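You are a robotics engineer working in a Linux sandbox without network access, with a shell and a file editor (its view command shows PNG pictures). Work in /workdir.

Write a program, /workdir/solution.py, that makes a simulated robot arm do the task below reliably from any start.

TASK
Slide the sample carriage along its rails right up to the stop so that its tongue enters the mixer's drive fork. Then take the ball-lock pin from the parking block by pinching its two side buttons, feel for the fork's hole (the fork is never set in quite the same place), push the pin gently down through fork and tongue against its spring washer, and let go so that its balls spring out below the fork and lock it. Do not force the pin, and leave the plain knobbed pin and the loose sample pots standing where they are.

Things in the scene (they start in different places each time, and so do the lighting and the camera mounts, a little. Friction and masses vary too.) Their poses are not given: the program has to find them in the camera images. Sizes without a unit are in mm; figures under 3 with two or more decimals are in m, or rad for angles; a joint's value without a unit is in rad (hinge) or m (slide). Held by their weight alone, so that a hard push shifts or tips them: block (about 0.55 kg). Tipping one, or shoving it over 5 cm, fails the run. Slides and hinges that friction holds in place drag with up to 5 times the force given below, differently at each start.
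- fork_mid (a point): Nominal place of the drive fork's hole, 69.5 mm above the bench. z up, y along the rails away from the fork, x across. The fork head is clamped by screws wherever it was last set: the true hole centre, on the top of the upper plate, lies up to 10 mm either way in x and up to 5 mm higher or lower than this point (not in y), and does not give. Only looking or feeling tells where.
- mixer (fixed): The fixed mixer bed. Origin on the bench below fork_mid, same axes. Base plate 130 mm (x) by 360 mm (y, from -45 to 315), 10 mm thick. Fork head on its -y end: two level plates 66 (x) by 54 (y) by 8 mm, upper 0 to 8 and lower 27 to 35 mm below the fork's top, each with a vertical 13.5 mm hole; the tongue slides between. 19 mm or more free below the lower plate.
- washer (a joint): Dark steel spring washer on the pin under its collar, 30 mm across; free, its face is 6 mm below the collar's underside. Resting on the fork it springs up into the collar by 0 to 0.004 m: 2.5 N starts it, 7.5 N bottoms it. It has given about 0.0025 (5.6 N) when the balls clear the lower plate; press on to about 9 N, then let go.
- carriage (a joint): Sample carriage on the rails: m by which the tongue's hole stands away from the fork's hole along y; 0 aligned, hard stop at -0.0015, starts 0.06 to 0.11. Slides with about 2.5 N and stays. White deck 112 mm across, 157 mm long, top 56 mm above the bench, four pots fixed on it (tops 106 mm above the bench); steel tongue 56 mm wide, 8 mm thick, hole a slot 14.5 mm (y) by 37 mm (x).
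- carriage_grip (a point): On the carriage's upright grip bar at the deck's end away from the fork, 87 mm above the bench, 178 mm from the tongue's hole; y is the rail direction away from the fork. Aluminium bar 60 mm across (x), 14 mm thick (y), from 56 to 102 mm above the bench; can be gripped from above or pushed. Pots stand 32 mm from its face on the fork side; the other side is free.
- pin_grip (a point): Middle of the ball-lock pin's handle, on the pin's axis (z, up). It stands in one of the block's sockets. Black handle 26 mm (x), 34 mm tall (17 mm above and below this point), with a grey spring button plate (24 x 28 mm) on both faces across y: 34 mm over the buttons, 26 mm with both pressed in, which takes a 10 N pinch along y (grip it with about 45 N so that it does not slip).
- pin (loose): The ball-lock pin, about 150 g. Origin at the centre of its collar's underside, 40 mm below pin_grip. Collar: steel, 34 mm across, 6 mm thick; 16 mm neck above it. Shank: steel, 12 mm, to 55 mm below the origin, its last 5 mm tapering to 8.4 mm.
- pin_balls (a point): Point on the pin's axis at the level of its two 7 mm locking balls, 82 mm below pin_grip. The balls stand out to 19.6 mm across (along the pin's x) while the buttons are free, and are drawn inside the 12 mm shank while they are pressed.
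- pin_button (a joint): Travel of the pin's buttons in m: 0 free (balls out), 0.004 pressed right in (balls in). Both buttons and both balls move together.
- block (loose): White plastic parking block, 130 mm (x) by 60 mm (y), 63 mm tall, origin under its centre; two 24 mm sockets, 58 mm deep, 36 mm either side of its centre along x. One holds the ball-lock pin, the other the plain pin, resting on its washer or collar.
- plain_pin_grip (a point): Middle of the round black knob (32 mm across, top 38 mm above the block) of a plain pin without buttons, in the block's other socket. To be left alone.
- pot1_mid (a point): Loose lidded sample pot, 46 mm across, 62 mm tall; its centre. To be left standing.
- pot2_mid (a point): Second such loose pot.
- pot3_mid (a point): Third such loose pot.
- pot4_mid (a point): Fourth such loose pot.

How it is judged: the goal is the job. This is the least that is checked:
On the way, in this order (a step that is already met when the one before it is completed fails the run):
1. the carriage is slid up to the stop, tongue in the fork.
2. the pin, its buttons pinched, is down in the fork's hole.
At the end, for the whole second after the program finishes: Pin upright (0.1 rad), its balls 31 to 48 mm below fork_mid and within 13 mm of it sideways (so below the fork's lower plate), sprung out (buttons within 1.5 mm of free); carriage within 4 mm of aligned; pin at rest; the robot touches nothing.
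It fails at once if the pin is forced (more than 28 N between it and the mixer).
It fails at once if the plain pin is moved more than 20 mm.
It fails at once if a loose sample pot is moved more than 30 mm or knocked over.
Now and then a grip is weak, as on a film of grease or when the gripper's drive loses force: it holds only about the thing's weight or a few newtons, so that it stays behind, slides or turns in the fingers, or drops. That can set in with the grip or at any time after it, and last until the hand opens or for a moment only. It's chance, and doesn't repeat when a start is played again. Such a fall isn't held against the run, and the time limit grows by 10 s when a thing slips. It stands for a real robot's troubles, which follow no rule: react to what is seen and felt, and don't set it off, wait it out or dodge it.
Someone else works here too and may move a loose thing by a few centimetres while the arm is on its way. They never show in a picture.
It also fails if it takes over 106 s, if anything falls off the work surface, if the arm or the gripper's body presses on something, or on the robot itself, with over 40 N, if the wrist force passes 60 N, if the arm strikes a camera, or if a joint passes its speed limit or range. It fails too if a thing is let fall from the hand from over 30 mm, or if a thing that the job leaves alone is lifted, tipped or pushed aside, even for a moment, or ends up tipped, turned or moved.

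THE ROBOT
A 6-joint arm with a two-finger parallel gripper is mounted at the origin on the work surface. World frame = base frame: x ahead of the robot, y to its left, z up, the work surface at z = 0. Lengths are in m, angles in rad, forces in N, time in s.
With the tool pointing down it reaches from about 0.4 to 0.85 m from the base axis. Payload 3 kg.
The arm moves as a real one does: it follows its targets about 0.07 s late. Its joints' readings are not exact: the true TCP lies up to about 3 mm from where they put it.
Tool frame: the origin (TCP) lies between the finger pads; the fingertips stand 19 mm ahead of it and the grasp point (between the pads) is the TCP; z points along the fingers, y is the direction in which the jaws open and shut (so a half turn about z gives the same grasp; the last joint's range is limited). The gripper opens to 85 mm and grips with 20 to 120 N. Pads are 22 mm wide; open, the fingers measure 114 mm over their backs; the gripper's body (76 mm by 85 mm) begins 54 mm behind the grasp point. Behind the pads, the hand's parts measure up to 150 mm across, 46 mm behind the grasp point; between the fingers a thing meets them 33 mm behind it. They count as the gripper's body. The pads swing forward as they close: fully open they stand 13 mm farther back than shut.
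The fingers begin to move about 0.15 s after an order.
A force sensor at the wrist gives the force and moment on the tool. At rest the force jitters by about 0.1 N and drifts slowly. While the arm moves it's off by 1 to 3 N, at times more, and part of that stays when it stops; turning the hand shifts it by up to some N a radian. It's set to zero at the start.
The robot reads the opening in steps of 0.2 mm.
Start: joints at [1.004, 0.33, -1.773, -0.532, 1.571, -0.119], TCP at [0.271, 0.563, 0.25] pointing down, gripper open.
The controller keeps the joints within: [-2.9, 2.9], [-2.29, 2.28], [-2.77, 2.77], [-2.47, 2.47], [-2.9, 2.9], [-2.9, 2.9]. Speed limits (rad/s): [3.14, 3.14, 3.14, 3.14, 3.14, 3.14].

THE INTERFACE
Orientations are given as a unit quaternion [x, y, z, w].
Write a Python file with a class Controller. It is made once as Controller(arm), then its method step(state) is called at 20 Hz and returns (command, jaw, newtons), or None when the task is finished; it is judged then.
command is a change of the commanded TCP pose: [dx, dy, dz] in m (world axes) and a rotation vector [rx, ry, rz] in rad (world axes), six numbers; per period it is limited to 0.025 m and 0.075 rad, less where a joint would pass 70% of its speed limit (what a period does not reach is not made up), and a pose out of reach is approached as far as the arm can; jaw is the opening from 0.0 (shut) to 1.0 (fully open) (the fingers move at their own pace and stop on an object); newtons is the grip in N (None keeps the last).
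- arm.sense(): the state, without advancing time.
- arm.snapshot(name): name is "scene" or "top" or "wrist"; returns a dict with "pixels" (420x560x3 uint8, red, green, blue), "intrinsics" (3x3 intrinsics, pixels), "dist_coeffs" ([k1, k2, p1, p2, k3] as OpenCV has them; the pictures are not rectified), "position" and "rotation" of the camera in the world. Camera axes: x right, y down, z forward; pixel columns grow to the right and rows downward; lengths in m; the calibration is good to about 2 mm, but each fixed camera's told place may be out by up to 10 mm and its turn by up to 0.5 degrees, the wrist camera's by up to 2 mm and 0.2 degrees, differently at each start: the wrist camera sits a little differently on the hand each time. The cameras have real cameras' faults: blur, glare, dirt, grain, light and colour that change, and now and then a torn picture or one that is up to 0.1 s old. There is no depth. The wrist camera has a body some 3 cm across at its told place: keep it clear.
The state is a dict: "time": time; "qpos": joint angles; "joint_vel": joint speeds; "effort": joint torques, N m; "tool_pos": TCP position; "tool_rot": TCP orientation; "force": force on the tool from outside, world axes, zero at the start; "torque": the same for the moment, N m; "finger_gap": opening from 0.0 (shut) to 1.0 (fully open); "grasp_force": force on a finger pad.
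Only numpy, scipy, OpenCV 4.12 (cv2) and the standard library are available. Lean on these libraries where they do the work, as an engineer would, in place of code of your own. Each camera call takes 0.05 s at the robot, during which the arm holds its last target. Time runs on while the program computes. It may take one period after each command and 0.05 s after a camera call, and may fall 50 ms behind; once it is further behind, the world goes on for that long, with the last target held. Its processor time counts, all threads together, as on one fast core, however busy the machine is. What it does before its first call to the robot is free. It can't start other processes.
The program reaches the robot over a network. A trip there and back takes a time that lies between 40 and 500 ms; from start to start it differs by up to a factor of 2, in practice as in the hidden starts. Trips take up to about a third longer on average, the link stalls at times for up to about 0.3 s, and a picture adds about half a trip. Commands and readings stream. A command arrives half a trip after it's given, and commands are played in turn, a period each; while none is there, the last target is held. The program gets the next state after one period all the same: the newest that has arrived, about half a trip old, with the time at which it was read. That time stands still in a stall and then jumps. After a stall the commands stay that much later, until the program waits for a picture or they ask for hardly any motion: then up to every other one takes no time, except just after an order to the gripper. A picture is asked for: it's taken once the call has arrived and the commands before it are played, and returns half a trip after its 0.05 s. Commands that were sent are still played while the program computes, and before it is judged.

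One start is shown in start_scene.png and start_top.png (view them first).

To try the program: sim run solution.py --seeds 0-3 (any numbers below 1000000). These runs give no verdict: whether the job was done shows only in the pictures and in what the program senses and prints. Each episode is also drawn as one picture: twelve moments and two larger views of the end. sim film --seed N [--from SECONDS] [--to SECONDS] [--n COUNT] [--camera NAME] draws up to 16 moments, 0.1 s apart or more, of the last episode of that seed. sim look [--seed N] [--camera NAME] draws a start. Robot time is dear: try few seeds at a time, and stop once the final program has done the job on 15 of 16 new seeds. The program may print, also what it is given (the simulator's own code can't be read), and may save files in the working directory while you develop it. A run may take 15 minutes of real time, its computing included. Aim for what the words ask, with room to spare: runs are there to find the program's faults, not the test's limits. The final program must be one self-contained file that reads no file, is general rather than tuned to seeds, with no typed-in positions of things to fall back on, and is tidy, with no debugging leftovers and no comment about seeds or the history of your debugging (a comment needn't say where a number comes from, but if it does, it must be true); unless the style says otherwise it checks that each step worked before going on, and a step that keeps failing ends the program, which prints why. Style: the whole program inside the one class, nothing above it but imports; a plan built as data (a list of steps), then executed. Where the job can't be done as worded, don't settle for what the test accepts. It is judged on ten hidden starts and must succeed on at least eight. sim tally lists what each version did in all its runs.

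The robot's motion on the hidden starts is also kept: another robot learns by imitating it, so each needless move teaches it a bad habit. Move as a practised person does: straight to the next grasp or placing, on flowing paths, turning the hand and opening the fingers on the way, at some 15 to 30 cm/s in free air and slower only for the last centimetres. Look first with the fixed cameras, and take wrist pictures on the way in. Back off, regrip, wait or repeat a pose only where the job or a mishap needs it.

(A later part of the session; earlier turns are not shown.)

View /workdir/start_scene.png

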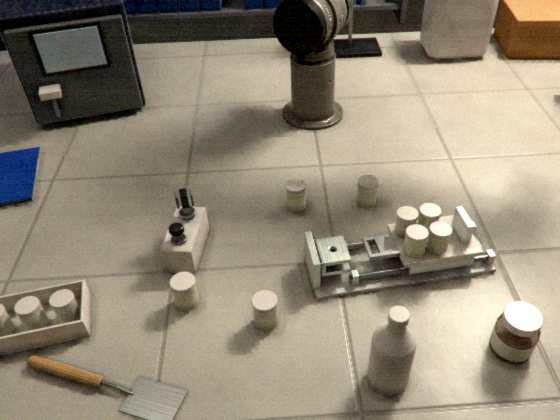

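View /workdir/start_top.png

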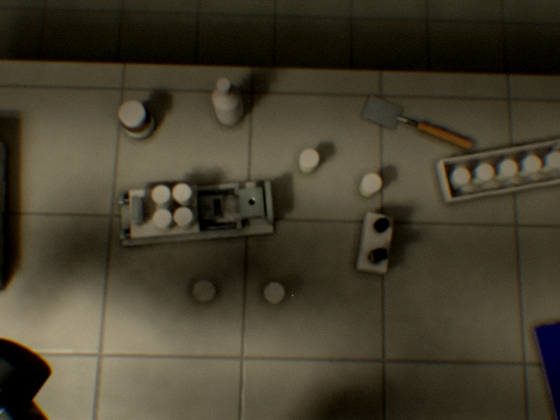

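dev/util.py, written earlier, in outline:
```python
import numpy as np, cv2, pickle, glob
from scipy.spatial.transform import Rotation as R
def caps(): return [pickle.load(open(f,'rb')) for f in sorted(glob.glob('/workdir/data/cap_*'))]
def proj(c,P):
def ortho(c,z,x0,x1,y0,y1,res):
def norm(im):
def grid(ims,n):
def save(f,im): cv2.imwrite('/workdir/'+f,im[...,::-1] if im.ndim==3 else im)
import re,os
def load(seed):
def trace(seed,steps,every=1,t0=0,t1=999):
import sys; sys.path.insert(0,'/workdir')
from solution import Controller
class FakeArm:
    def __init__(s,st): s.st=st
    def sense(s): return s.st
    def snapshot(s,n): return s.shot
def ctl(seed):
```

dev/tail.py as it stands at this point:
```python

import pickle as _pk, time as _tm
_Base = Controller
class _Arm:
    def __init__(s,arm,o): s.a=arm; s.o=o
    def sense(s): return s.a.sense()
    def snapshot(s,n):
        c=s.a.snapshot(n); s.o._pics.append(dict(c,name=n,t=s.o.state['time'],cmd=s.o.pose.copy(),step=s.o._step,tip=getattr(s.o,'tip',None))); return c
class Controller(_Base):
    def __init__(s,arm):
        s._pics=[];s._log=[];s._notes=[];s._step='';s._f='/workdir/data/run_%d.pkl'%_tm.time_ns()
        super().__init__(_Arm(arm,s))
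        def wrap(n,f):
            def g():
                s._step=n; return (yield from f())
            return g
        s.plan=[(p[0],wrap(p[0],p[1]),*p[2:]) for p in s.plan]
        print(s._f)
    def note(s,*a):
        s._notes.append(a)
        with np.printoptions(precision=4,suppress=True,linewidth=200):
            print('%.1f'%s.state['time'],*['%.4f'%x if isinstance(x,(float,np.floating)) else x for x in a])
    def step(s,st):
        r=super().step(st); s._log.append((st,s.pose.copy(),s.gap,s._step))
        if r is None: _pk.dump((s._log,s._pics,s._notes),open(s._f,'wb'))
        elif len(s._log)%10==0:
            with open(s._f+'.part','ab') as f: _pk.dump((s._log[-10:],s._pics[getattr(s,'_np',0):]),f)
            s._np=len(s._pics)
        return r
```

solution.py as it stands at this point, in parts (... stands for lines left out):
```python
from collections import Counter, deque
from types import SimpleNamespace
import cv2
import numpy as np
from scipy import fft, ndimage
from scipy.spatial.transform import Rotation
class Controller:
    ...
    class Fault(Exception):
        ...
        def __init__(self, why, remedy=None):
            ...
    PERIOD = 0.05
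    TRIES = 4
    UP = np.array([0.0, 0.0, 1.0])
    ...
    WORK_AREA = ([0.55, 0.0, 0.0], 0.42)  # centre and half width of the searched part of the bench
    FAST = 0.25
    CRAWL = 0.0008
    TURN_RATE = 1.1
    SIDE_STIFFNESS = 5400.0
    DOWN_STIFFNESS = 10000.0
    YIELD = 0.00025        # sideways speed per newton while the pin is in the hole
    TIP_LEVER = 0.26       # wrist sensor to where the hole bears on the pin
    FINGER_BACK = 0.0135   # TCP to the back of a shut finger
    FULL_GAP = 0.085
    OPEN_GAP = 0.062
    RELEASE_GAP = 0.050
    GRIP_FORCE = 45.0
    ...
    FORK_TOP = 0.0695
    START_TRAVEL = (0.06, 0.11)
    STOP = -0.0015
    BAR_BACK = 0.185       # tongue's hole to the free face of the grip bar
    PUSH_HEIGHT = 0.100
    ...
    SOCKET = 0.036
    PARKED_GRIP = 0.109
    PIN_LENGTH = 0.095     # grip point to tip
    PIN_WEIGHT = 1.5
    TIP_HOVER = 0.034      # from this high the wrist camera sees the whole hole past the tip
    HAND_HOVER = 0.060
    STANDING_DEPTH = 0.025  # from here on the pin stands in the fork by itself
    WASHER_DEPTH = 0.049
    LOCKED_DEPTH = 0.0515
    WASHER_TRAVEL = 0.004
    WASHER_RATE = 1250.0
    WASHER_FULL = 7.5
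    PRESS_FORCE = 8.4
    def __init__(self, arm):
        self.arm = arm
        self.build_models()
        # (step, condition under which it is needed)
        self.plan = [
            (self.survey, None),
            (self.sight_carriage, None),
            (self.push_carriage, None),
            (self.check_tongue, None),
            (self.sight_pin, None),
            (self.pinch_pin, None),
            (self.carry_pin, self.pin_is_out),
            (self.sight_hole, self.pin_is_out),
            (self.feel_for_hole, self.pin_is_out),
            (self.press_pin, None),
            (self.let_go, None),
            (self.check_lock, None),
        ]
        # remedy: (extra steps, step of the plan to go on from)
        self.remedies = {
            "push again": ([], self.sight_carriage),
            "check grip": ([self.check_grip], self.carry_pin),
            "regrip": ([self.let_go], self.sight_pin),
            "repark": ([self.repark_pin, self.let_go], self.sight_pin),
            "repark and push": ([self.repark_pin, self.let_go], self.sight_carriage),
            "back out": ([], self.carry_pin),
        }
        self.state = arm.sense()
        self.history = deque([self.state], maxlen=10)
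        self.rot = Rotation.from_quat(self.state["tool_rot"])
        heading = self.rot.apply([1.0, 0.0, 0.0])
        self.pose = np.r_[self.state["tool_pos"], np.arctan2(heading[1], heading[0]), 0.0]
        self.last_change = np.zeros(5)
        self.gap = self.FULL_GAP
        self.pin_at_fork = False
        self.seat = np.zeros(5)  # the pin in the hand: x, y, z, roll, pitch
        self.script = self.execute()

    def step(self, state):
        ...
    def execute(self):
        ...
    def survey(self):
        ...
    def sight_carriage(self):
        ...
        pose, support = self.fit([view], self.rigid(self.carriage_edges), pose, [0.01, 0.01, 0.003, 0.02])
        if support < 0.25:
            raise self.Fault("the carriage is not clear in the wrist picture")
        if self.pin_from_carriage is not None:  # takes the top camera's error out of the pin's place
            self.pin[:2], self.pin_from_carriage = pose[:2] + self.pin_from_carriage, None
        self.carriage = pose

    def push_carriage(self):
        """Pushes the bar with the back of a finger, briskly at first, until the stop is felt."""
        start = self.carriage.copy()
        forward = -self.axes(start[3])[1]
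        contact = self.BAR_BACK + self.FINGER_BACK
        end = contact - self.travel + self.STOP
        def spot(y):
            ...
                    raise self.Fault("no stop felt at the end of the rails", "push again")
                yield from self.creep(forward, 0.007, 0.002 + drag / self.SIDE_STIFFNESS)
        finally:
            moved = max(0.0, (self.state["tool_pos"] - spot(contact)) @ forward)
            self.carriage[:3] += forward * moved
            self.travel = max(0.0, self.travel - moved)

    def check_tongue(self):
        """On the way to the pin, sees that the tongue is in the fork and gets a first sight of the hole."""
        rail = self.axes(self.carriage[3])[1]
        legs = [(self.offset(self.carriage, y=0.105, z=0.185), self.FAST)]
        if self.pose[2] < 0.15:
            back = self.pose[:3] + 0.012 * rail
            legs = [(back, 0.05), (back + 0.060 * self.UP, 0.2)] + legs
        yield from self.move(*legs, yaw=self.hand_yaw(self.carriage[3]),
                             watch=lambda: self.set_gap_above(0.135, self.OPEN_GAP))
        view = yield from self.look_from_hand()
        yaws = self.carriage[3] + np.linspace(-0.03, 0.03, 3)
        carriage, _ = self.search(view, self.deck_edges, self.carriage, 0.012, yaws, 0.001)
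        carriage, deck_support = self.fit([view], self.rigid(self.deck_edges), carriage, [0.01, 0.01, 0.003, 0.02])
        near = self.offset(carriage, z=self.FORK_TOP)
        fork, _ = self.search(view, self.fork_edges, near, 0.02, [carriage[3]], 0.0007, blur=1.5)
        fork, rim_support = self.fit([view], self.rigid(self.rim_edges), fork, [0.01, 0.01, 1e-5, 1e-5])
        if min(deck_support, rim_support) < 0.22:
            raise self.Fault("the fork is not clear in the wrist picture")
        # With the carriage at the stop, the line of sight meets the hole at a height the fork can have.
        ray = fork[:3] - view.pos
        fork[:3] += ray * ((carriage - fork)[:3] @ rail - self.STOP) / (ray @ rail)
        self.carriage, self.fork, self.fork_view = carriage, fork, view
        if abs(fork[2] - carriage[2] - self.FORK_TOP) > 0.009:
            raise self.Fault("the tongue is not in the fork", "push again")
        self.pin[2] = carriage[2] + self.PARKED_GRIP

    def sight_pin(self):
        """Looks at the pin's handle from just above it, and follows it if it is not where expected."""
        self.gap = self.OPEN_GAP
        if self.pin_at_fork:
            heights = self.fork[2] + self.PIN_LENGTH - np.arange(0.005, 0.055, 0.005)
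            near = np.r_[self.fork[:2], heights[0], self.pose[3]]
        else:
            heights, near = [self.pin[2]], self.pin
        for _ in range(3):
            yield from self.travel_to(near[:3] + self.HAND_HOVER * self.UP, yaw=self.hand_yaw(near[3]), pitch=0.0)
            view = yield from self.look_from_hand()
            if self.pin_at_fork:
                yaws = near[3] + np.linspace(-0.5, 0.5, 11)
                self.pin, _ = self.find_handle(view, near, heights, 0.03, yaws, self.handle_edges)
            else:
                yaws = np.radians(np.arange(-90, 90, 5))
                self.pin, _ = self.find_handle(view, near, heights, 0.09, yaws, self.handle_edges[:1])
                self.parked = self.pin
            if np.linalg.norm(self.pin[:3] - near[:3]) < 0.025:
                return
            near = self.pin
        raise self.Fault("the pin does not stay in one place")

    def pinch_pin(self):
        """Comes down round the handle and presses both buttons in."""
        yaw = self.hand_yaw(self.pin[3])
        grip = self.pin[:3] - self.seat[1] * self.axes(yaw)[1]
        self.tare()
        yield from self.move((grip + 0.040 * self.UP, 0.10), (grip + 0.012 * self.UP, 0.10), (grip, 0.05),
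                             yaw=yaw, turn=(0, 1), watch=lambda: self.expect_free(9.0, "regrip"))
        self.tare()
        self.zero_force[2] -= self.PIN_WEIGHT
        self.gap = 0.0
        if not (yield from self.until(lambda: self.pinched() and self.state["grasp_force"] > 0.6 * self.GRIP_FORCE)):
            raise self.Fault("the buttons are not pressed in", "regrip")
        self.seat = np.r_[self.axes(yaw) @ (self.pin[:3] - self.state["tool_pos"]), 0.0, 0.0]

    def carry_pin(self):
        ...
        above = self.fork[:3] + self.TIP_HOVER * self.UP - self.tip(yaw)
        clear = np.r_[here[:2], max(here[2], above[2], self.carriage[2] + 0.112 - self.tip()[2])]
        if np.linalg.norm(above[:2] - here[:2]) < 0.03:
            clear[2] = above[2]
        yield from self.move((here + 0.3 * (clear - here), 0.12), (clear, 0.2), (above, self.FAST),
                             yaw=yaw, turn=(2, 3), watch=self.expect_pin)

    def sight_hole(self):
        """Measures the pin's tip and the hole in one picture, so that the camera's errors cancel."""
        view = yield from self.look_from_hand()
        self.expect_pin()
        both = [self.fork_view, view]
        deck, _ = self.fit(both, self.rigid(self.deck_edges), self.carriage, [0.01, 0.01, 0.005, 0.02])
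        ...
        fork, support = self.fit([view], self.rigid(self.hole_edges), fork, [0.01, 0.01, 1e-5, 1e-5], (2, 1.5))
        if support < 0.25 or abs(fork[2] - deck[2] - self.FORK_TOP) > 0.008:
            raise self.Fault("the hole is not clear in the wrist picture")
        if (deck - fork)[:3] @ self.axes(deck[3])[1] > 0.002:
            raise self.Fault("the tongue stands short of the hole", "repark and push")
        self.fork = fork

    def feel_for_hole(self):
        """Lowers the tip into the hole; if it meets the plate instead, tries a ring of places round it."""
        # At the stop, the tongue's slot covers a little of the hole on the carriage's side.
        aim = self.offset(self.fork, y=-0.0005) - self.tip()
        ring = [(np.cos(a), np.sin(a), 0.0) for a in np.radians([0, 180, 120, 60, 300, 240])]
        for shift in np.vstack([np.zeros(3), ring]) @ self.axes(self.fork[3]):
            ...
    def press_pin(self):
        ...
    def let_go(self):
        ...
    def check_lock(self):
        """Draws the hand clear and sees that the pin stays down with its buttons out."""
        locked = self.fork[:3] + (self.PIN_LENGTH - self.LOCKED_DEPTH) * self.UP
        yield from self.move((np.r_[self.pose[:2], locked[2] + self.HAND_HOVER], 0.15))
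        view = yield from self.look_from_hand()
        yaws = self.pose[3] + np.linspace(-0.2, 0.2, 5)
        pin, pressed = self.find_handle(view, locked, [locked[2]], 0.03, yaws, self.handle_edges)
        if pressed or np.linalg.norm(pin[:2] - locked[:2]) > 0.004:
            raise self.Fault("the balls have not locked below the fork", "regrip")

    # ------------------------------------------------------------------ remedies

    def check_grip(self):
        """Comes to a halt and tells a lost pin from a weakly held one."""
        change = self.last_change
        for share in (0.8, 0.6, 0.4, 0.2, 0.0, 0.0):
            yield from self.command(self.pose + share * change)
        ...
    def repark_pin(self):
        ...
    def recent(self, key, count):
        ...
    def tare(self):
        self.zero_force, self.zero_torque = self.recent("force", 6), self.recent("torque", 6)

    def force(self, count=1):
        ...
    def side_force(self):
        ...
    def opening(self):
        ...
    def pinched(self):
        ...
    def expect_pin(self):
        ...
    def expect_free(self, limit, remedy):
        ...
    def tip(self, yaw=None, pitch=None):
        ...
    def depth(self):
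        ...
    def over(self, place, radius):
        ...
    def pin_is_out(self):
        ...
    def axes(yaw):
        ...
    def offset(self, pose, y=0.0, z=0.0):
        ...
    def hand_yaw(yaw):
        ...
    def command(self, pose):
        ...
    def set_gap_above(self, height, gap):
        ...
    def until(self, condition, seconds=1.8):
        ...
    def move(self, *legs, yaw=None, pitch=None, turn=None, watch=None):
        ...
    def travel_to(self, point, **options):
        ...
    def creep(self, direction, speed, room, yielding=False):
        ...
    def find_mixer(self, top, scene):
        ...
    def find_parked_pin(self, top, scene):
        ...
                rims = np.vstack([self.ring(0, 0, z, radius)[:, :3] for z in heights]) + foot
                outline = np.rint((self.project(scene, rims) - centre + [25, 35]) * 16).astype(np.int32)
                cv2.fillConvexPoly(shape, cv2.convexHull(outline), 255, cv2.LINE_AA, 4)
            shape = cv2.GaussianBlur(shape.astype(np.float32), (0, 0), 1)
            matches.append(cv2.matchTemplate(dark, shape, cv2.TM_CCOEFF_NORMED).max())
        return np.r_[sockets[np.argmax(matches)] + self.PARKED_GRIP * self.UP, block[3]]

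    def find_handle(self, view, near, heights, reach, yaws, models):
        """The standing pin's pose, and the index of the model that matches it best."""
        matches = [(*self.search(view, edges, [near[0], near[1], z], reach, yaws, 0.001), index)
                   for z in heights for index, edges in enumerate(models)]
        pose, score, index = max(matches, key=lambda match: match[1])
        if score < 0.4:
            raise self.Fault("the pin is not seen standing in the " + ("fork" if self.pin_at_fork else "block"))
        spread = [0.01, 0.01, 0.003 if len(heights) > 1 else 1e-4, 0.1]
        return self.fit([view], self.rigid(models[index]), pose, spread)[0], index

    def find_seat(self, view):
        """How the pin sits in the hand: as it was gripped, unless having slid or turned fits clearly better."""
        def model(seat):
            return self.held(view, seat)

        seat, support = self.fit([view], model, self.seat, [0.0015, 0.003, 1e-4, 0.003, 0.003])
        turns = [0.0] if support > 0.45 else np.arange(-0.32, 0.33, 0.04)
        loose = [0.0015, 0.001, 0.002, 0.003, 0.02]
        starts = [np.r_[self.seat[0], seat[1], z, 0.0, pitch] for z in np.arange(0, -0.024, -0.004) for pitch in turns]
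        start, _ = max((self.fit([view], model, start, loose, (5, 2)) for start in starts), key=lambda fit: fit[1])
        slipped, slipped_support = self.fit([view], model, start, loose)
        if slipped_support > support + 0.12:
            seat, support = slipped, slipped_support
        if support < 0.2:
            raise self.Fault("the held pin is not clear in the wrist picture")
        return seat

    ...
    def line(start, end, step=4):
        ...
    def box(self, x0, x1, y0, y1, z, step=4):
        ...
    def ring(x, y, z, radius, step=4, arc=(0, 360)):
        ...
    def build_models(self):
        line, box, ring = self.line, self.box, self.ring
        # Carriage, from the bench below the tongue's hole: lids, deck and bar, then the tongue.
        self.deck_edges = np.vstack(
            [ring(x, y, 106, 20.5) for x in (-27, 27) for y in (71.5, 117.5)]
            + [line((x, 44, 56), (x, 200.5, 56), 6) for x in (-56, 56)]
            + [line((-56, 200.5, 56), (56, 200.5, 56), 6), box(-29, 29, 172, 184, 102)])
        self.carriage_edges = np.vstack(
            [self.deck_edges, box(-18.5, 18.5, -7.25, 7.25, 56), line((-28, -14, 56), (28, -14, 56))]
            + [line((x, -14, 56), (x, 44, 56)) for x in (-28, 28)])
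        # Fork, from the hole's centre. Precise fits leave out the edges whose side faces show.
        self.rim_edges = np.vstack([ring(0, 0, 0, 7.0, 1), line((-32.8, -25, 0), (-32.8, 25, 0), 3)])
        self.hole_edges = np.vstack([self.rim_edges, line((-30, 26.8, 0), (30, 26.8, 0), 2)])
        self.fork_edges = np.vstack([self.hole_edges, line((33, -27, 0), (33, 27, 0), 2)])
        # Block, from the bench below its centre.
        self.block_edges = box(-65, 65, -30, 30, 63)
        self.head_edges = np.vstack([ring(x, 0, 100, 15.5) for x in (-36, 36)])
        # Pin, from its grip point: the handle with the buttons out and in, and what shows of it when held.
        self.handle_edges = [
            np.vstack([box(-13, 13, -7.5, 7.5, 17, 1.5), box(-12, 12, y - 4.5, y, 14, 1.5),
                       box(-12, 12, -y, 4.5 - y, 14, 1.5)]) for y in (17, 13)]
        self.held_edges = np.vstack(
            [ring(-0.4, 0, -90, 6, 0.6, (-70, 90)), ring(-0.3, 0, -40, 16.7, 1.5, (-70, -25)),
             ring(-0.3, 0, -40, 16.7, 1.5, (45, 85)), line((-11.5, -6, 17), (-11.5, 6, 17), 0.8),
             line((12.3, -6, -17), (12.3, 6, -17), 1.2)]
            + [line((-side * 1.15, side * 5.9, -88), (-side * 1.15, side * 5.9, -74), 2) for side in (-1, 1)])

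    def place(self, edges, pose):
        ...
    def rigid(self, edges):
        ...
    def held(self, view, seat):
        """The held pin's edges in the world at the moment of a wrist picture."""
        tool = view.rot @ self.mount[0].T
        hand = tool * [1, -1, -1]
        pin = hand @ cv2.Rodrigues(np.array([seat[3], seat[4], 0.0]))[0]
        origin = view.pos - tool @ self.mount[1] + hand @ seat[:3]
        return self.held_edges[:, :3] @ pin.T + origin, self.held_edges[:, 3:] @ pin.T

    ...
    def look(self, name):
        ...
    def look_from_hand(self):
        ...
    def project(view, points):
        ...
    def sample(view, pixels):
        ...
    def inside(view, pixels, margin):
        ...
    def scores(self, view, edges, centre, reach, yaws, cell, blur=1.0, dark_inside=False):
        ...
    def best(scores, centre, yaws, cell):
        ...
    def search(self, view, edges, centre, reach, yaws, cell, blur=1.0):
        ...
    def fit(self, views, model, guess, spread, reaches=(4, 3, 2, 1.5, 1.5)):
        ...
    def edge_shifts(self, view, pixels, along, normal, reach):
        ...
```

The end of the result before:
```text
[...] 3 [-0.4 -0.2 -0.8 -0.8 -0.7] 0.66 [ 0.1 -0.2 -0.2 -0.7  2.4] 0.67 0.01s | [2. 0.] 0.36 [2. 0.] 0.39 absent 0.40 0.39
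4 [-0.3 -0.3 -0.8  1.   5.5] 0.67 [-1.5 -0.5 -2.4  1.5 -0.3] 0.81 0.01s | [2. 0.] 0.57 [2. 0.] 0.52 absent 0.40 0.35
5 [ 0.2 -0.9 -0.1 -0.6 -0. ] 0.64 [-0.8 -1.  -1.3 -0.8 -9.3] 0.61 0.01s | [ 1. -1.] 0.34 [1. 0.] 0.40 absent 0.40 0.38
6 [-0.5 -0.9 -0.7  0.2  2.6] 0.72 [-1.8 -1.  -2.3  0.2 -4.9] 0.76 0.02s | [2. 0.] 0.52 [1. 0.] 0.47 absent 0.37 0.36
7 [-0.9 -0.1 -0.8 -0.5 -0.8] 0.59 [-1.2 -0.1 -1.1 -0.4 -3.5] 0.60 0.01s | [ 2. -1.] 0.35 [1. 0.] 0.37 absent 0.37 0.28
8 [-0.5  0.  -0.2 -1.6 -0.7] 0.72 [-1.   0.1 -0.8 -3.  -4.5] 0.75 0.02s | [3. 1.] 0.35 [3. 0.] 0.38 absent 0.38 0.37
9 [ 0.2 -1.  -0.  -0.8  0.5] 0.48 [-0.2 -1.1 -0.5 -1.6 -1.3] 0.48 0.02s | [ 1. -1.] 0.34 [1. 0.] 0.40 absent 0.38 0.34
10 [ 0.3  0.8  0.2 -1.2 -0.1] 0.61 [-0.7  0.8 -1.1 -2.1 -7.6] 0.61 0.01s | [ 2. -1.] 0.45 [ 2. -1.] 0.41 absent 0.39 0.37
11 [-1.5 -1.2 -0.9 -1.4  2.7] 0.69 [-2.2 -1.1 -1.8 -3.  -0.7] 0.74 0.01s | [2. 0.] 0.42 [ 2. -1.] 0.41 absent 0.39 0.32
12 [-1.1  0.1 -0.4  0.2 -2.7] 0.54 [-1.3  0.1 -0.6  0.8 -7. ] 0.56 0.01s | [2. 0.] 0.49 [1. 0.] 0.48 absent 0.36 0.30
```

```bash
cd /workdir/dev; cat > t9.py <<'E'
from util import *; import time
np.set_printoptions(precision=1)
ims=[]
for s in range(1,13):
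    c,W,N,log=ctl(s); v=W[-1]
    fk=N['hole'][-1][2]; lk=fk[:3]+[0,0,.0435]
    p,sc=c.search(v,c.handle_edges[0],lk,.03,fk[3]+np.linspace(-.2,.2,5),.001)
    p,q=c.fit([v],c.rigid(c.handle_edges[0]),p,[.01,.01,1e-4,.1]); p2,q2=c.fit([v],c.rigid(c.handle_edges[1]),p,[.01,.01,1e-4,.1])
    p3,q3=c.fit([v],c.rigid(c.handle_edges[0]),p,[.01,.01,.01,.1])
    print(s,(p[:3]-lk)*1e3,'%.2f %.2f'%(q,q2),(p3[:3]-lk)*1e3)
    ims.append(draw(v,[c.place(c.handle_edges[0],p)[0]],(250,180,140,140),3))
save('m.png',grid(ims,4))
log,pics=pickle.load(open('../data/scan.pkl','rb'))
W=[]
for p in pics[10:15]: c.arm.shot=p; W.append(c.look('wrist'))
for E in (c.handle_edges[0],c.box(-13,13,-7.5,7.5,17,1.5),c.handle_edges[0][c.handle_edges[0][:,2]<.015]):
  print(c.fit(W,c.rigid(E),[.4927,-.2988,.109,.43],[.01,.01,.01,.1])[0]*1e3)
print(c.fit(W,c.rigid(c.block_edges),[.5285,-.292,0,.187],[.01,.01,.01,.1],(2,1.5,1.5))[0]*1e3)
E
python3 t9.py
```

View /workdir/m.png

```text
1 [1.8 0.1 0. ] 0.46 0.49 [ 1.7  0.1 -0. ]
2 [ 1.2 -0.2 -0. ] 0.44 0.36 [-1.3 -0.4 -4.3]
3 [ 1.5 -0.3  0. ] 0.52 0.44 [ 1.6 -0.2  0.3]
4 [ 1.6 -0.4 -0. ] 0.39 0.34 [-0.8 -0.5 -4.5]
5 [ 1.  -0.6 -0. ] 0.42 0.42 [-0.2 -0.8 -2.4]
6 [ 1.6 -0.5 -0. ] 0.38 0.35 [-0.6 -0.9 -3.8]
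7 [ 1.2 -0.7 -0. ] 0.50 0.41 [ 0.4 -0.8 -1.4]
8 [2.4 0.7 0. ] 0.39 0.48 [ 2.3  0.6 -0. ]
9 [ 1.  -0.5 -0. ] 0.43 0.45 [-0.8 -1.2 -3.5]
10 [ 1.4 -1.  -0. ] 0.48 0.47 [ 0.3 -1.  -2.1]
11 [ 1.8 -0.1 -0. ] 0.49 0.46 [ 1.6 -0.2 -0.2]
12 [ 1.2 -0.4 -0. ] 0.51 0.41 [ 0.9 -0.4 -0.5]
[ 492.9 -298.3  109.9  421.3]
[ 492.8 -298.3  109.3  431.3]
[ 492.7 -298.4  110.1  418.9]
[ 528.9 -291.9    1.3  189.1]
```

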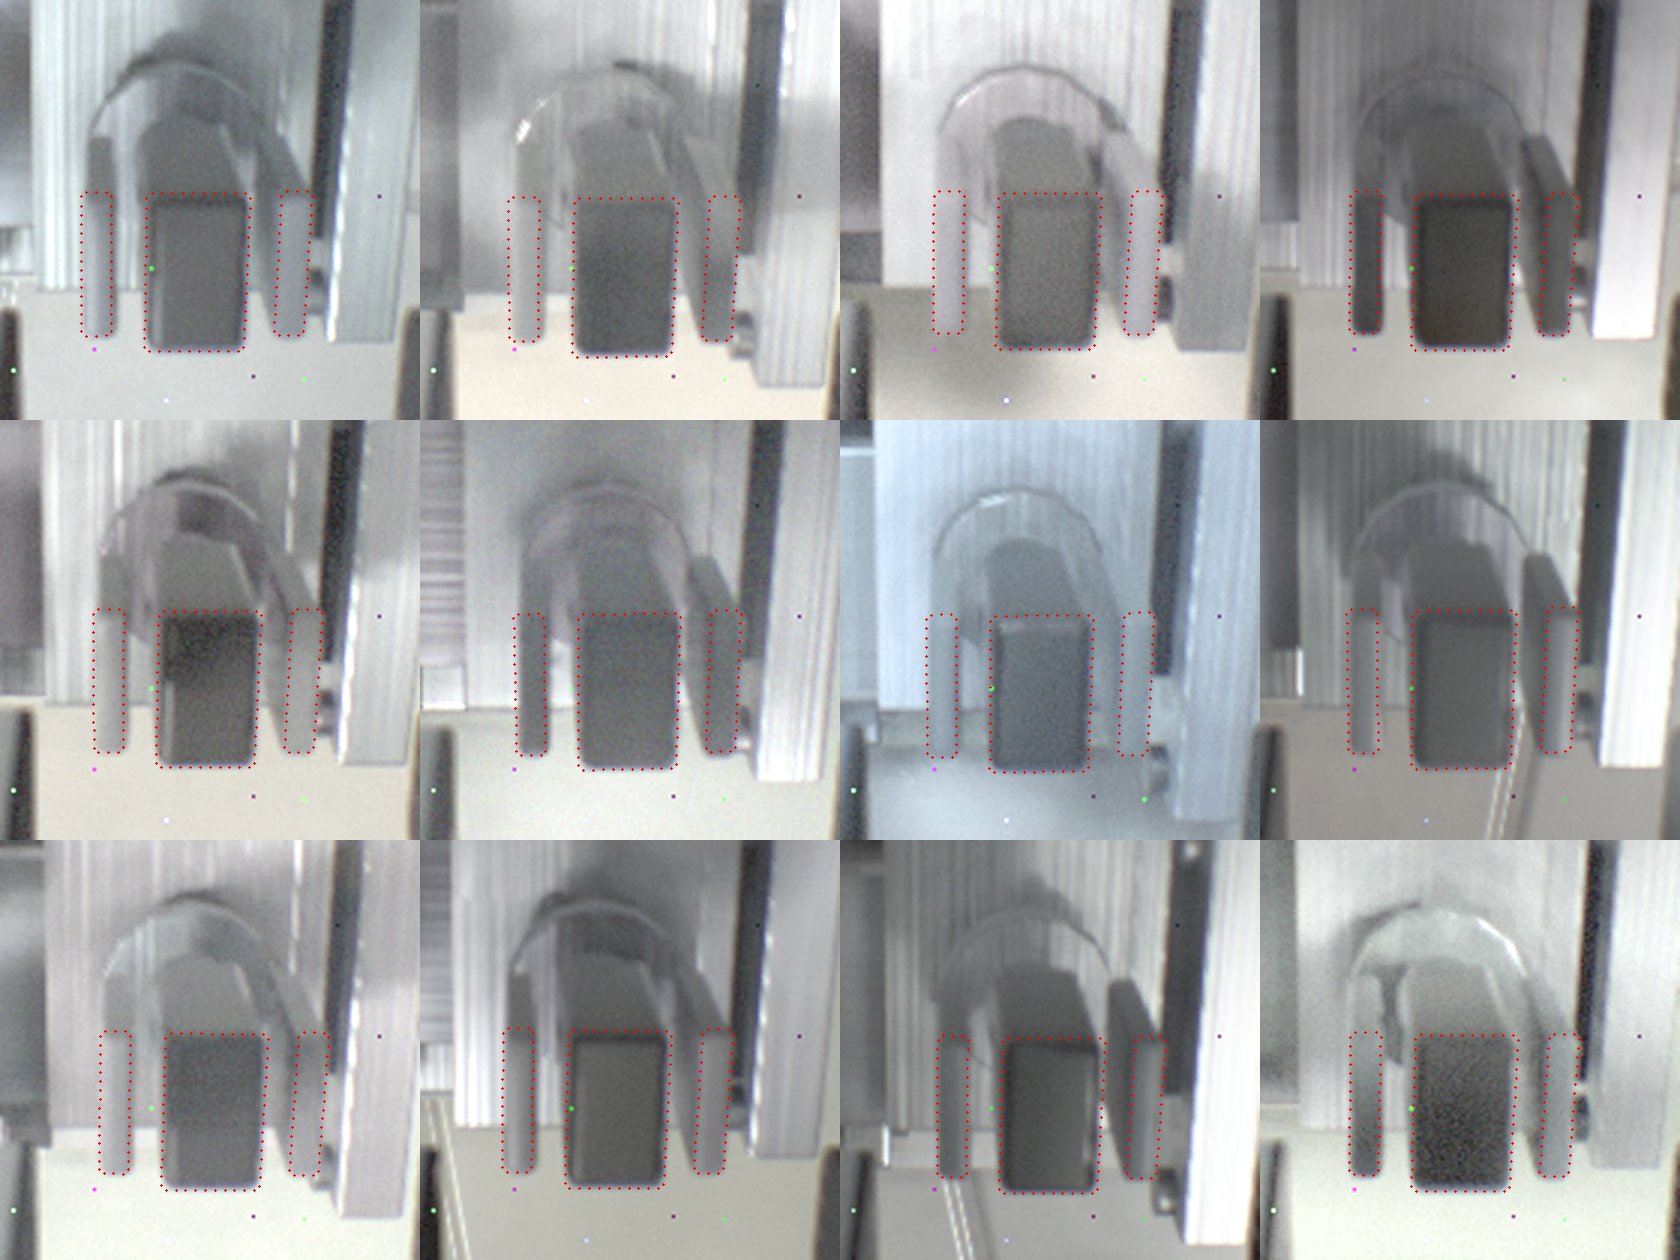

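```bash
cd /workdir/dev; cat > t10.py <<'E'
from util import *; import time
np.set_printoptions(precision=2)
D=[ctl(s) for s in range(1,13)]
c=D[0][0]; line=c.line; ring=c.ring
def model(v):
    E=[line((-13,y,17),(13,y,17),1.5) for y in(-7.5,7.5)]+[line((-12,y,14),(12,y,14),st) for y,st in((-17,2),(17,2),(-12.5,3),(12.5,3))]
    E+=[line((-13,-7,17),(-13,7,17),.5 if v else 1.5),line((13,-7,17),(13,7,17),.5 if v else 1.5)]
    E+=[line((x,s*13,14),(x,s*16.5,14),.5 if v else 1.5) for s in(-1,1) for x in(-12,12)]
    if v==2: E+=[ring(0,0,-34,16.7,2)]
    return np.vstack(E)
for v in (0,1,2):
    E=model(v); out=[]
    for c,W,N,log in D:
        fk=N['hole'][-1][2]; lk=fk[:3]+[0,0,.0435]; A=np.radians(np.arange(-90,90,5)); h=N['handle'][0][0]
        p,a=c.search(W[-1],E,lk,.06,fk[3]+np.linspace(-.2,.2,5),.001); e=np.linalg.norm(p[:2]-lk[:2])*1e3
        p2,b=c.search(W[5],E,h,.09,A,.001); e2=np.linalg.norm(p2[:2]-h[:2])*1e3
        out.append([a,e,b,e2,c.search(W[4],E,[*(fk[:2]+[0,.09]),.109],.09,A,.001)[1],c.search(W[4],E,lk,.06,np.linspace(-.5,.5,11),.001)[1]])
    print(np.array(out).T,'\n')
for c,W,N,log in D:
    fk=N['hole'][-1][2]; lk=fk[:3]+[0,0,.0435]; v=W[-1]
    p,a=c.search(v,model(1),lk,.06,fk[3]+np.linspace(-.2,.2,5),.001); p,q=c.fit([v],c.rigid(model(1)),p,[.01,.01,1e-4,.1])
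    print((p[:3]-lk)*1e3,[round(float(c.sample(v,c.project(v,c.place(line((-11,y,14),(-7,y,14),1),p)[0])[None]).mean()),2) for y in (10.3,14.8,20)])
E
python3 t10.py
```

```text
[[0.53 0.46 0.49 0.66 0.46 0.62 0.46 0.48 0.47 0.61 0.54 0.6 ]
 [2.   2.   2.   2.   1.41 2.   2.24 3.16 1.41 2.24 2.   1.  ]
 [0.74 0.74 0.66 0.67 0.73 0.77 0.6  0.64 0.73 0.71 0.59 0.66]
 [0.   0.   1.   0.   0.   0.   0.   0.   0.   0.   1.   0.  ]
 [0.41 0.43 0.42 0.43 0.42 0.4  0.41 0.4  0.41 0.44 0.45 0.4 ]
 [0.41 0.39 0.38 0.39 0.42 0.42 0.33 0.41 0.34 0.4  0.38 0.37]] 

[[0.47 0.42 0.42 0.58 0.44 0.53 0.39 0.38 0.48 0.51 0.47 0.55]
 [2.   1.   2.   2.   1.41 1.   2.24 2.24 1.41 2.24 2.   1.  ]
 [0.66 0.61 0.63 0.56 0.69 0.63 0.54 0.51 0.64 0.6  0.44 0.56]
 [0.   0.   1.   0.   0.   0.   1.   2.   0.   0.   1.   0.  ]
 [0.35 0.37 0.38 0.35 0.35 0.32 0.32 0.34 0.36 0.33 0.35 0.36]
 [0.34 0.31 0.31 0.26 0.31 0.33 0.24 0.31 0.28 0.32 0.3  0.32]] 

[[ 0.41  0.34  0.37  0.47  0.36  0.42  0.35  0.33  0.39  0.43  0.37  0.45]
 [ 2.    1.    2.    2.    1.41  1.    2.24  2.24  1.41  2.24  2.    1.  ]
 [ 0.55  0.55  0.55  0.49  0.56  0.51  0.53  0.49  0.53  0.54  0.32  0.47]
 [ 0.    0.    1.   69.12  0.    0.    0.   72.99  0.    0.    1.    0.  ]
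 [ 0.26  0.31  0.31  0.3   0.27  0.26  0.27  0.29  0.27  0.29  0.28  0.26]
 [ 0.26  0.25  0.21  0.18  0.22  0.23  0.2   0.24  0.2   0.23  0.26  0.24]] 

[1.75 0.13 0.  ] [1.35, 1.12, 1.35]
[ 1.18 -0.25 -0.02] [0.99, 0.74, 0.97]
[ 1.5  -0.26 -0.  ] [0.63, 0.73, 0.6]
[ 1.61 -0.34 -0.03] [1.5, 0.46, 1.44]
[ 1.08 -0.56 -0.02] [1.15, 0.87, 1.15]
[ 1.55 -0.44 -0.01] [1.6, 0.77, 1.5]
[ 1.25 -0.7  -0.01] [0.72, 0.74, 0.73]
[2.34 0.8  0.  ] [1.18, 0.9, 1.17]
[ 1.   -0.38 -0.02] [1.07, 0.78, 1.03]
[ 1.42 -0.93 -0.03] [1.39, 1.14, 1.43]
[ 1.78 -0.05 -0.01] [1.44, 0.71, 1.41]
[ 1.24 -0.34 -0.01] [1.02, 0.37, 1.05]
```

```bash
cd /workdir; python3 - <<'E'
s=open('solution.py').read()
def rep(a,b):
    global s
    assert a in s,a
    s=s.replace(a,b)
def between(a,b,new):
    global s
    i=s.index(a); j=s.index(b,i); s=s[:i]+new+s[j:]
between("    def sight_pin(self):","    def pinch_pin",'''    def sight_pin(self):
        """Looks at the pin's handle from just above it, and follows it if it is not where expected."""
        self.gap = self.OPEN_GAP
        near = self.pin
        if self.pin_at_fork:
            near = np.r_[self.fork[:3] + (self.PIN_LENGTH - 0.015) * self.UP, self.pose[3]]
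        for _ in range(3):
            yield from self.travel_to(near[:3] + self.HAND_HOVER * self.UP, yaw=self.hand_yaw(near[3]), pitch=0.0)
            view = yield from self.look_from_hand()
            if self.pin_at_fork:
                self.pin = self.find_pin_in_fork(view)
            else:
                self.pin = self.parked = self.find_pin_in_block(view)
            if np.linalg.norm(self.pin[:2] - near[:2]) < 0.025:
                return
            near = self.pin
        raise self.Fault("the pin does not stay in one place")

''')
between("        yaws = self.pose[3] + np.linspace(-0.2, 0.2, 5)","    # ------------------------------------------------------------------ remedies",'''        yaws = self.pose[3] + np.linspace(-0.2, 0.2, 5)
        pin, score = self.search(view, self.handle_edges, locked, 0.06, yaws, 0.001)
        if score < 0.35:
            raise self.Fault("the pin is not seen standing in the fork")
        pin, _ = self.fit([view], self.rigid(self.handle_edges), pin, [0.01, 0.01, 1e-4, 0.1])
        # The camera looks down between the handle and one button: a button that is out leaves a gap there.
        strips = [self.place(self.line((-11, y, 14), (-7, y, 14), 1), pin)[0] for y in (10.3, 14.8, 20)]
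        gap, button, beyond = self.sample(view, self.project(view, np.array(strips))).mean(axis=1)
        if np.linalg.norm(pin[:2] - locked[:2]) > 0.005 or abs(gap - beyond) > abs(button - beyond) + 0.05:
            raise self.Fault("the balls have not locked below the fork", "regrip")

''')
between("    def find_handle(","    def find_seat",'''    def find_pin_in_block(self, view):
        yaws = np.radians(np.arange(-90, 90, 5))
        near = [self.pin[0], self.pin[1], self.carriage[2] + self.PARKED_GRIP]
        pose, score = self.search(view, self.handle_edges, near, 0.09, yaws, 0.001)
        if score < 0.48:
            raise self.Fault("the pin is not seen standing in the block")
        return self.fit([view], self.rigid(self.handle_edges), pose, [0.01, 0.01, 1e-4, 0.1])[0]

    def find_pin_in_fork(self, view):
        """The pose of a pin that was left standing in the hole at some depth."""
        yaws = self.pose[3] + np.linspace(-0.5, 0.5, 11)
        places = [self.fork[:3] + (self.PIN_LENGTH - depth) * self.UP for depth in np.arange(0.009, 0.055, 0.005)]
        pose, score = max((self.search(view, self.handle_edges, place, 0.04, yaws, 0.001) for place in places),
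                          key=lambda match: match[1])
        if score < 0.38:
            raise self.Fault("the pin is not seen standing in the fork")
        pose, _ = self.fit([view], self.rigid(self.handle_edges), pose, [0.01, 0.01, 1e-4, 0.1])
        # Deep in the hole it stands upright, which fixes its distance better than its size does.
        ray = pose[:3] - view.pos
        upright = pose[:3] + ray * ((self.fork - pose)[:2] @ ray[:2]) / (ray[:2] @ ray[:2])
        deep = upright[2] < self.fork[2] + self.PIN_LENGTH - self.STANDING_DEPTH
        if deep and abs(upright[2] - pose[2]) < 0.015:
            pose[:3] = upright
        return pose

''')
between("        # Pin, from its grip point","        self.held_edges",'''        # Pin, from its grip point: the tops of the handle and the buttons, and what shows of it when held.
        self.handle_edges = np.vstack(
            [box(-13, 13, -7.5, 7.5, 17, 1.5)]
            + [line((-12, y, 14), (12, y, 14), step) for y, step in ((-17, 2), (-12.5, 3), (12.5, 3), (17, 2))]
            + [line((x, side * 13, 14), (x, side * 16.5, 14), 1.5) for x in (-12, 12) for side in (-1, 1)])
''')
rep("        self.pin[2] = carriage[2] + self.PARKED_GRIP\n","")
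rep("np.arange(0, -0.024, -0.004)","np.arange(0.004, -0.024, -0.004)")
rep("slipped_support > support + 0.12","slipped_support > support + 0.12")
open('solution.py','w').write(s)
E
cat > dev/tail.py <<'E'

import pickle as _pk, time as _tm
_Base = Controller
class _Arm:
    def __init__(s,arm,o): s.a=arm; s.o=o
    def sense(s): return s.a.sense()
    def snapshot(s,n):
        c=s.a.snapshot(n); s.o._pics.append(dict(c,name=n,t=s.o.state['time'],cmd=s.o.pose.copy(),step=s.o._step)); return c
class Controller(_Base):
    def __init__(s,arm):
        s._pics=[];s._log=[];s._notes=[];s._step='';s._q=[];s._f='/workdir/data/run_%d.pkl'%_tm.time_ns()
        def wrap(n,f):
            def g():
                s._step=n; s._q=[]; s._peak=0; s._t0=s.state['time']; s._pin0=getattr(s,'pin',np.zeros(4)).copy(); s._tr=getattr(s,'travel',0); s._c0=getattr(s,'carriage',np.zeros(4)).copy()
                try: return (yield from f())
                finally: s._report(n)
            g.__name__=n; return g
        for n in 'survey sight_carriage push_carriage check_tongue sight_pin pinch_pin carry_pin sight_hole feel_for_hole press_pin let_go check_lock check_grip repark_pin'.split():
            setattr(s,n,wrap(n,getattr(s,n)))
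        super().__init__(_Arm(arm,s))
        print(s._f)
    def fit(s,*a,**k):
        r=super().fit(*a,**k)
        if not(len(a)>4 and a[4]==(5,2)): s._q.append('f%.2f'%r[1])
        return r
    def best(s,*a):
        r=_Base.best(*a); s._q.append('s%.2f'%r[1]); return r
    def _report(s,n):
        d={k:np.copy(getattr(s,k)) for k in('carriage','fork','pin','seat','travel') if hasattr(s,k)}; s._notes.append((n,d))
        x=''
        with np.printoptions(precision=1,suppress=True,linewidth=200):
            if n=='push_carriage': x='err %.1f'%((np.linalg.norm(s.carriage[:2]-s._c0[:2])-s._tr-.0015)*1e3)
            if n=='check_tongue' and 'fork' in d: x='h %.1f'%((s.fork[2]-s.carriage[2])*1e3)
            if n=='sight_pin': x='shift %s'%((s.pin-s._pin0)*1e3)
            if n=='sight_hole': x='h %.1f seat %s travel %.1f'%((s.fork[2]-s.carriage[2])*1e3,s.seat*1e3,(s.carriage-s.fork)[:3]@s.axes(s.fork[3])[1]*1e3)
            if n=='press_pin': x='depth %.1f side %s'%(s.depth()*1e3,(s.pose[:3]+s.tip()-s.fork[:3])[:2]*1e3)
            if n in('feel_for_hole','press_pin','let_go','push_carriage','pinch_pin'): x+=' peak %.1f'%s._peak
            if x or s._q: print('%.1f'%s.state['time'],n,x,*s._q[-9:])
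    def step(s,st):
        r=super().step(st); s._log.append((st,s.pose.copy(),s.gap,s._step))
        if hasattr(s,'zero_force'): s._peak=max(s._peak,np.linalg.norm(s.force()))
        if r is None: _pk.dump((s._log,s._pics,s._notes),open(s._f,'wb'))
        elif len(s._log)%10==0:
            with open(s._f+'.part','ab') as f: _pk.dump((s._log[-10:],s._pics[getattr(s,'_np',0):]),f)
            s._np=len(s._pics)
        return r
E
cat > dev/inject.py <<'E'

_Logged=Controller
class Controller(_Logged):
    _done=False; _left=0; _weak=False
    def pinch_pin(s):
        if MODE in('slid','turned') and not s._done:
            s._done=True
            if MODE=='slid':
                s.pin[2]+=.010; yield from _Base.pinch_pin(s)
            else:
                yield from s.move((s.pose[:3],.1),pitch=.13); yield from _Base.pinch_pin(s)
                yield from s.move((s.pose[:3]+[0,0,.07],.1)); yield from s.move((s.pose[:3],.1),pitch=0.)
        else: yield from _Base.pinch_pin(s)
    def feel_for_hole(s):
        if MODE=='miss' and not s._done: s._done=True; s.fork[:2]+=[.004,.001]
        yield from _Base.feel_for_hole(s)
    def press_pin(s):
        g=_Base.press_pin(s)
        for c in g:
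            yield c
            if MODE=='short' and not s._done and s.depth()>.0455: s._done=True; return
    def step(s,st):
        r=super().step(st)
        if r is None: return r
        if not s._done:
            if MODE=='behind' and s._step=='carry_pin' and s.pose[2]>s.parked[2]+.012: s._done=True; s._left=14
            if MODE=='inhole' and s._step=='press_pin' and s.depth()>.028: s._done=True; s._left=6
            if MODE=='hover' and s._step=='feel_for_hole' and s.depth()>-.012: s._done=True; s._left=6
            if MODE=='weak' and s._step=='carry_pin' and s.pose[1]>s.parked[1]+.1: s._done=True; s._weak=True
        if s._weak and s.gap>0: s._weak=False
        if s._left>0: s._left-=1; return r[0],.45,r[2]
        if s._weak: return r[0],.0295/.085,r[2]
        return r
E
cat > dev/inj.sh <<'E'
#!/bin/bash
cd /workdir; (cat solution.py dev/tail.py dev/inject.py; echo "MODE='$2'") > dev/inj_$2.py; echo "=== $2"; sim run dev/inj_$2.py --seeds $1 | tee -a dev/runs.txt | grep -v 'pkl\|printed\|survey\|sight_carr\|check_tong\|^1 run'
E
chmod +x dev/inj.sh; dev/inj.sh 13 miss; dev/inj.sh 14 slid; dev/inj.sh 15 turned; dev/inj.sh 16 behind
```

```text
=== miss
seed 13: ran (29.87 s, 0.57 s of it while the program computed)
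  peaks (forces smoothed over 0.04 s; joint_speed as a share of its limit): {'wrist_N': 24.43, 'joint_speed': 0.31}
    6.9 push_carriage err -0.2 peak 11.2
    10.9 sight_pin shift [ -0.6   2.7  -0.1 362.3] s0.77 f0.49
    13.0 pinch_pin  peak 3.6
    15.3 sight_hole h 71.8 seat [-0.3 -1.5 -0.5 -1.  -3.8] travel -1.6 f0.49 f0.66 f0.68 s0.62 f0.55 f0.72
    22.9 feel_for_hole  peak 17.2
    26.8 press_pin depth 52.1 side [-4.5 -4.6] peak 11.9
    27.2 let_go  peak 12.1
    28.2 check_lock  s0.61 f0.50
    28.2 s: the pin is locked in the fork.
seed 13 drawn, picture: /workdir/pics/film_34_13.png
=== slid
seed 14: ran (25.43 s, 0.72 s of it while the program computed)
  peaks (forces smoothed over 0.04 s; joint_speed as a share of its limit): {'wrist_N': 17.32, 'joint_speed': 0.18}
    6.9 push_carriage err -1.2 peak 10.1
    10.7 sight_pin shift [  0.9   0.3  -0.1 -42.3] s0.54 f0.54
    12.6 pinch_pin  peak 4.3
    15.6 sight_hole h 71.7 seat [ -1.2  -0.2 -11.3  -0.4 -12. ] travel -1.4 f0.50 f0.20 f0.42
    15.6 s, sight_hole: the pin has slid or turned in the fingers
    15.7 sight_hole h 71.7 seat [ -1.2  -0.1 -11.2  -0.   -9.9] travel -1.8 f0.53 f0.45 f0.49 s0.63 f0.62 f0.52
    18.5 feel_for_hole  peak 1.7
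    22.5 press_pin depth 52.6 side [-0.  -0.5] peak 8.5
    22.9 let_go  peak 10.2
    23.8 check_lock  s0.51 f0.50
    23.8 s: the pin is locked in the fork.
seed 14 drawn, picture: /workdir/pics/film_35_14.png
=== turned
seed 15: ran (33.17 s, 0.76 s of it while the program computed)
  peaks (forces smoothed over 0.04 s; joint_speed as a share of its limit): {'wrist_N': 35.68, 'joint_speed': 0.34}
    8.1 push_carriage err 1.6 peak 15.9
    14.4 sight_pin shift [   2.4   -0.6   -0.6 -507. ] s0.48 f0.20 s0.61 f0.43 s0.52 f0.44
    18.8 pinch_pin  peak 4.7
    21.7 sight_hole h 71.9 seat [  -1.2    1.3   -0.7   -0.1 -155.8] travel -1.2 f0.43 f0.23 f0.56
    21.7 s, sight_hole: the pin has slid or turned in the fingers
    21.8 sight_hole h 73.6 seat [  -1.1    1.7   -0.5   -1.1 -141.3] travel -1.9 f0.51 f0.45 f0.62 s0.65 f0.56 f0.60
    24.8 feel_for_hole  peak 2.6
    30.0 press_pin depth 54.6 side [-2.4 -0.5] peak 9.6
    30.5 let_go  peak 9.2
    31.5 check_lock  s0.49 f0.48
    31.5 s: the pin is locked in the fork.
seed 15 drawn, picture: /workdir/pics/film_36_15.png
=== behind
seed 16: ran (31.6 s, 0.59 s of it while the program computed)
  peaks (forces smoothed over 0.04 s; joint_speed as a share of its limit): {'wrist_N': 29.46, 'joint_speed': 0.32}
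    7.5 push_carriage err 0.4 peak 11.6
    11.4 sight_pin shift [  4.   -7.2  -0.7 351.9] s0.67 f0.56
    13.6 pinch_pin  peak 3.8
    14.2 s, carry_pin: the buttons are no longer pinched
    14.5 s, check_grip: the grip is too weak
    16.4 let_go  peak 29.3
    17.2 sight_pin shift [-2.5  2.8  0.  31.9] s0.62 f0.55
    19.2 pinch_pin  peak 3.1
    21.6 sight_hole h 73.8 seat [-0.7 -0.3  0.5  0.  -2.4] travel -1.8 f0.56 f0.70 f0.71 s0.69 f0.54 f0.55
    24.3 feel_for_hole  peak 2.2
    28.5 press_pin depth 53.0 side [-0.2 -1. ] peak 8.8
    28.9 let_go  peak 11.2
    29.9 check_lock  s0.56 f0.52
    29.9 s: the pin is locked in the fork.
seed 16 drawn, picture: /workdir/pics/film_37_16.png
```

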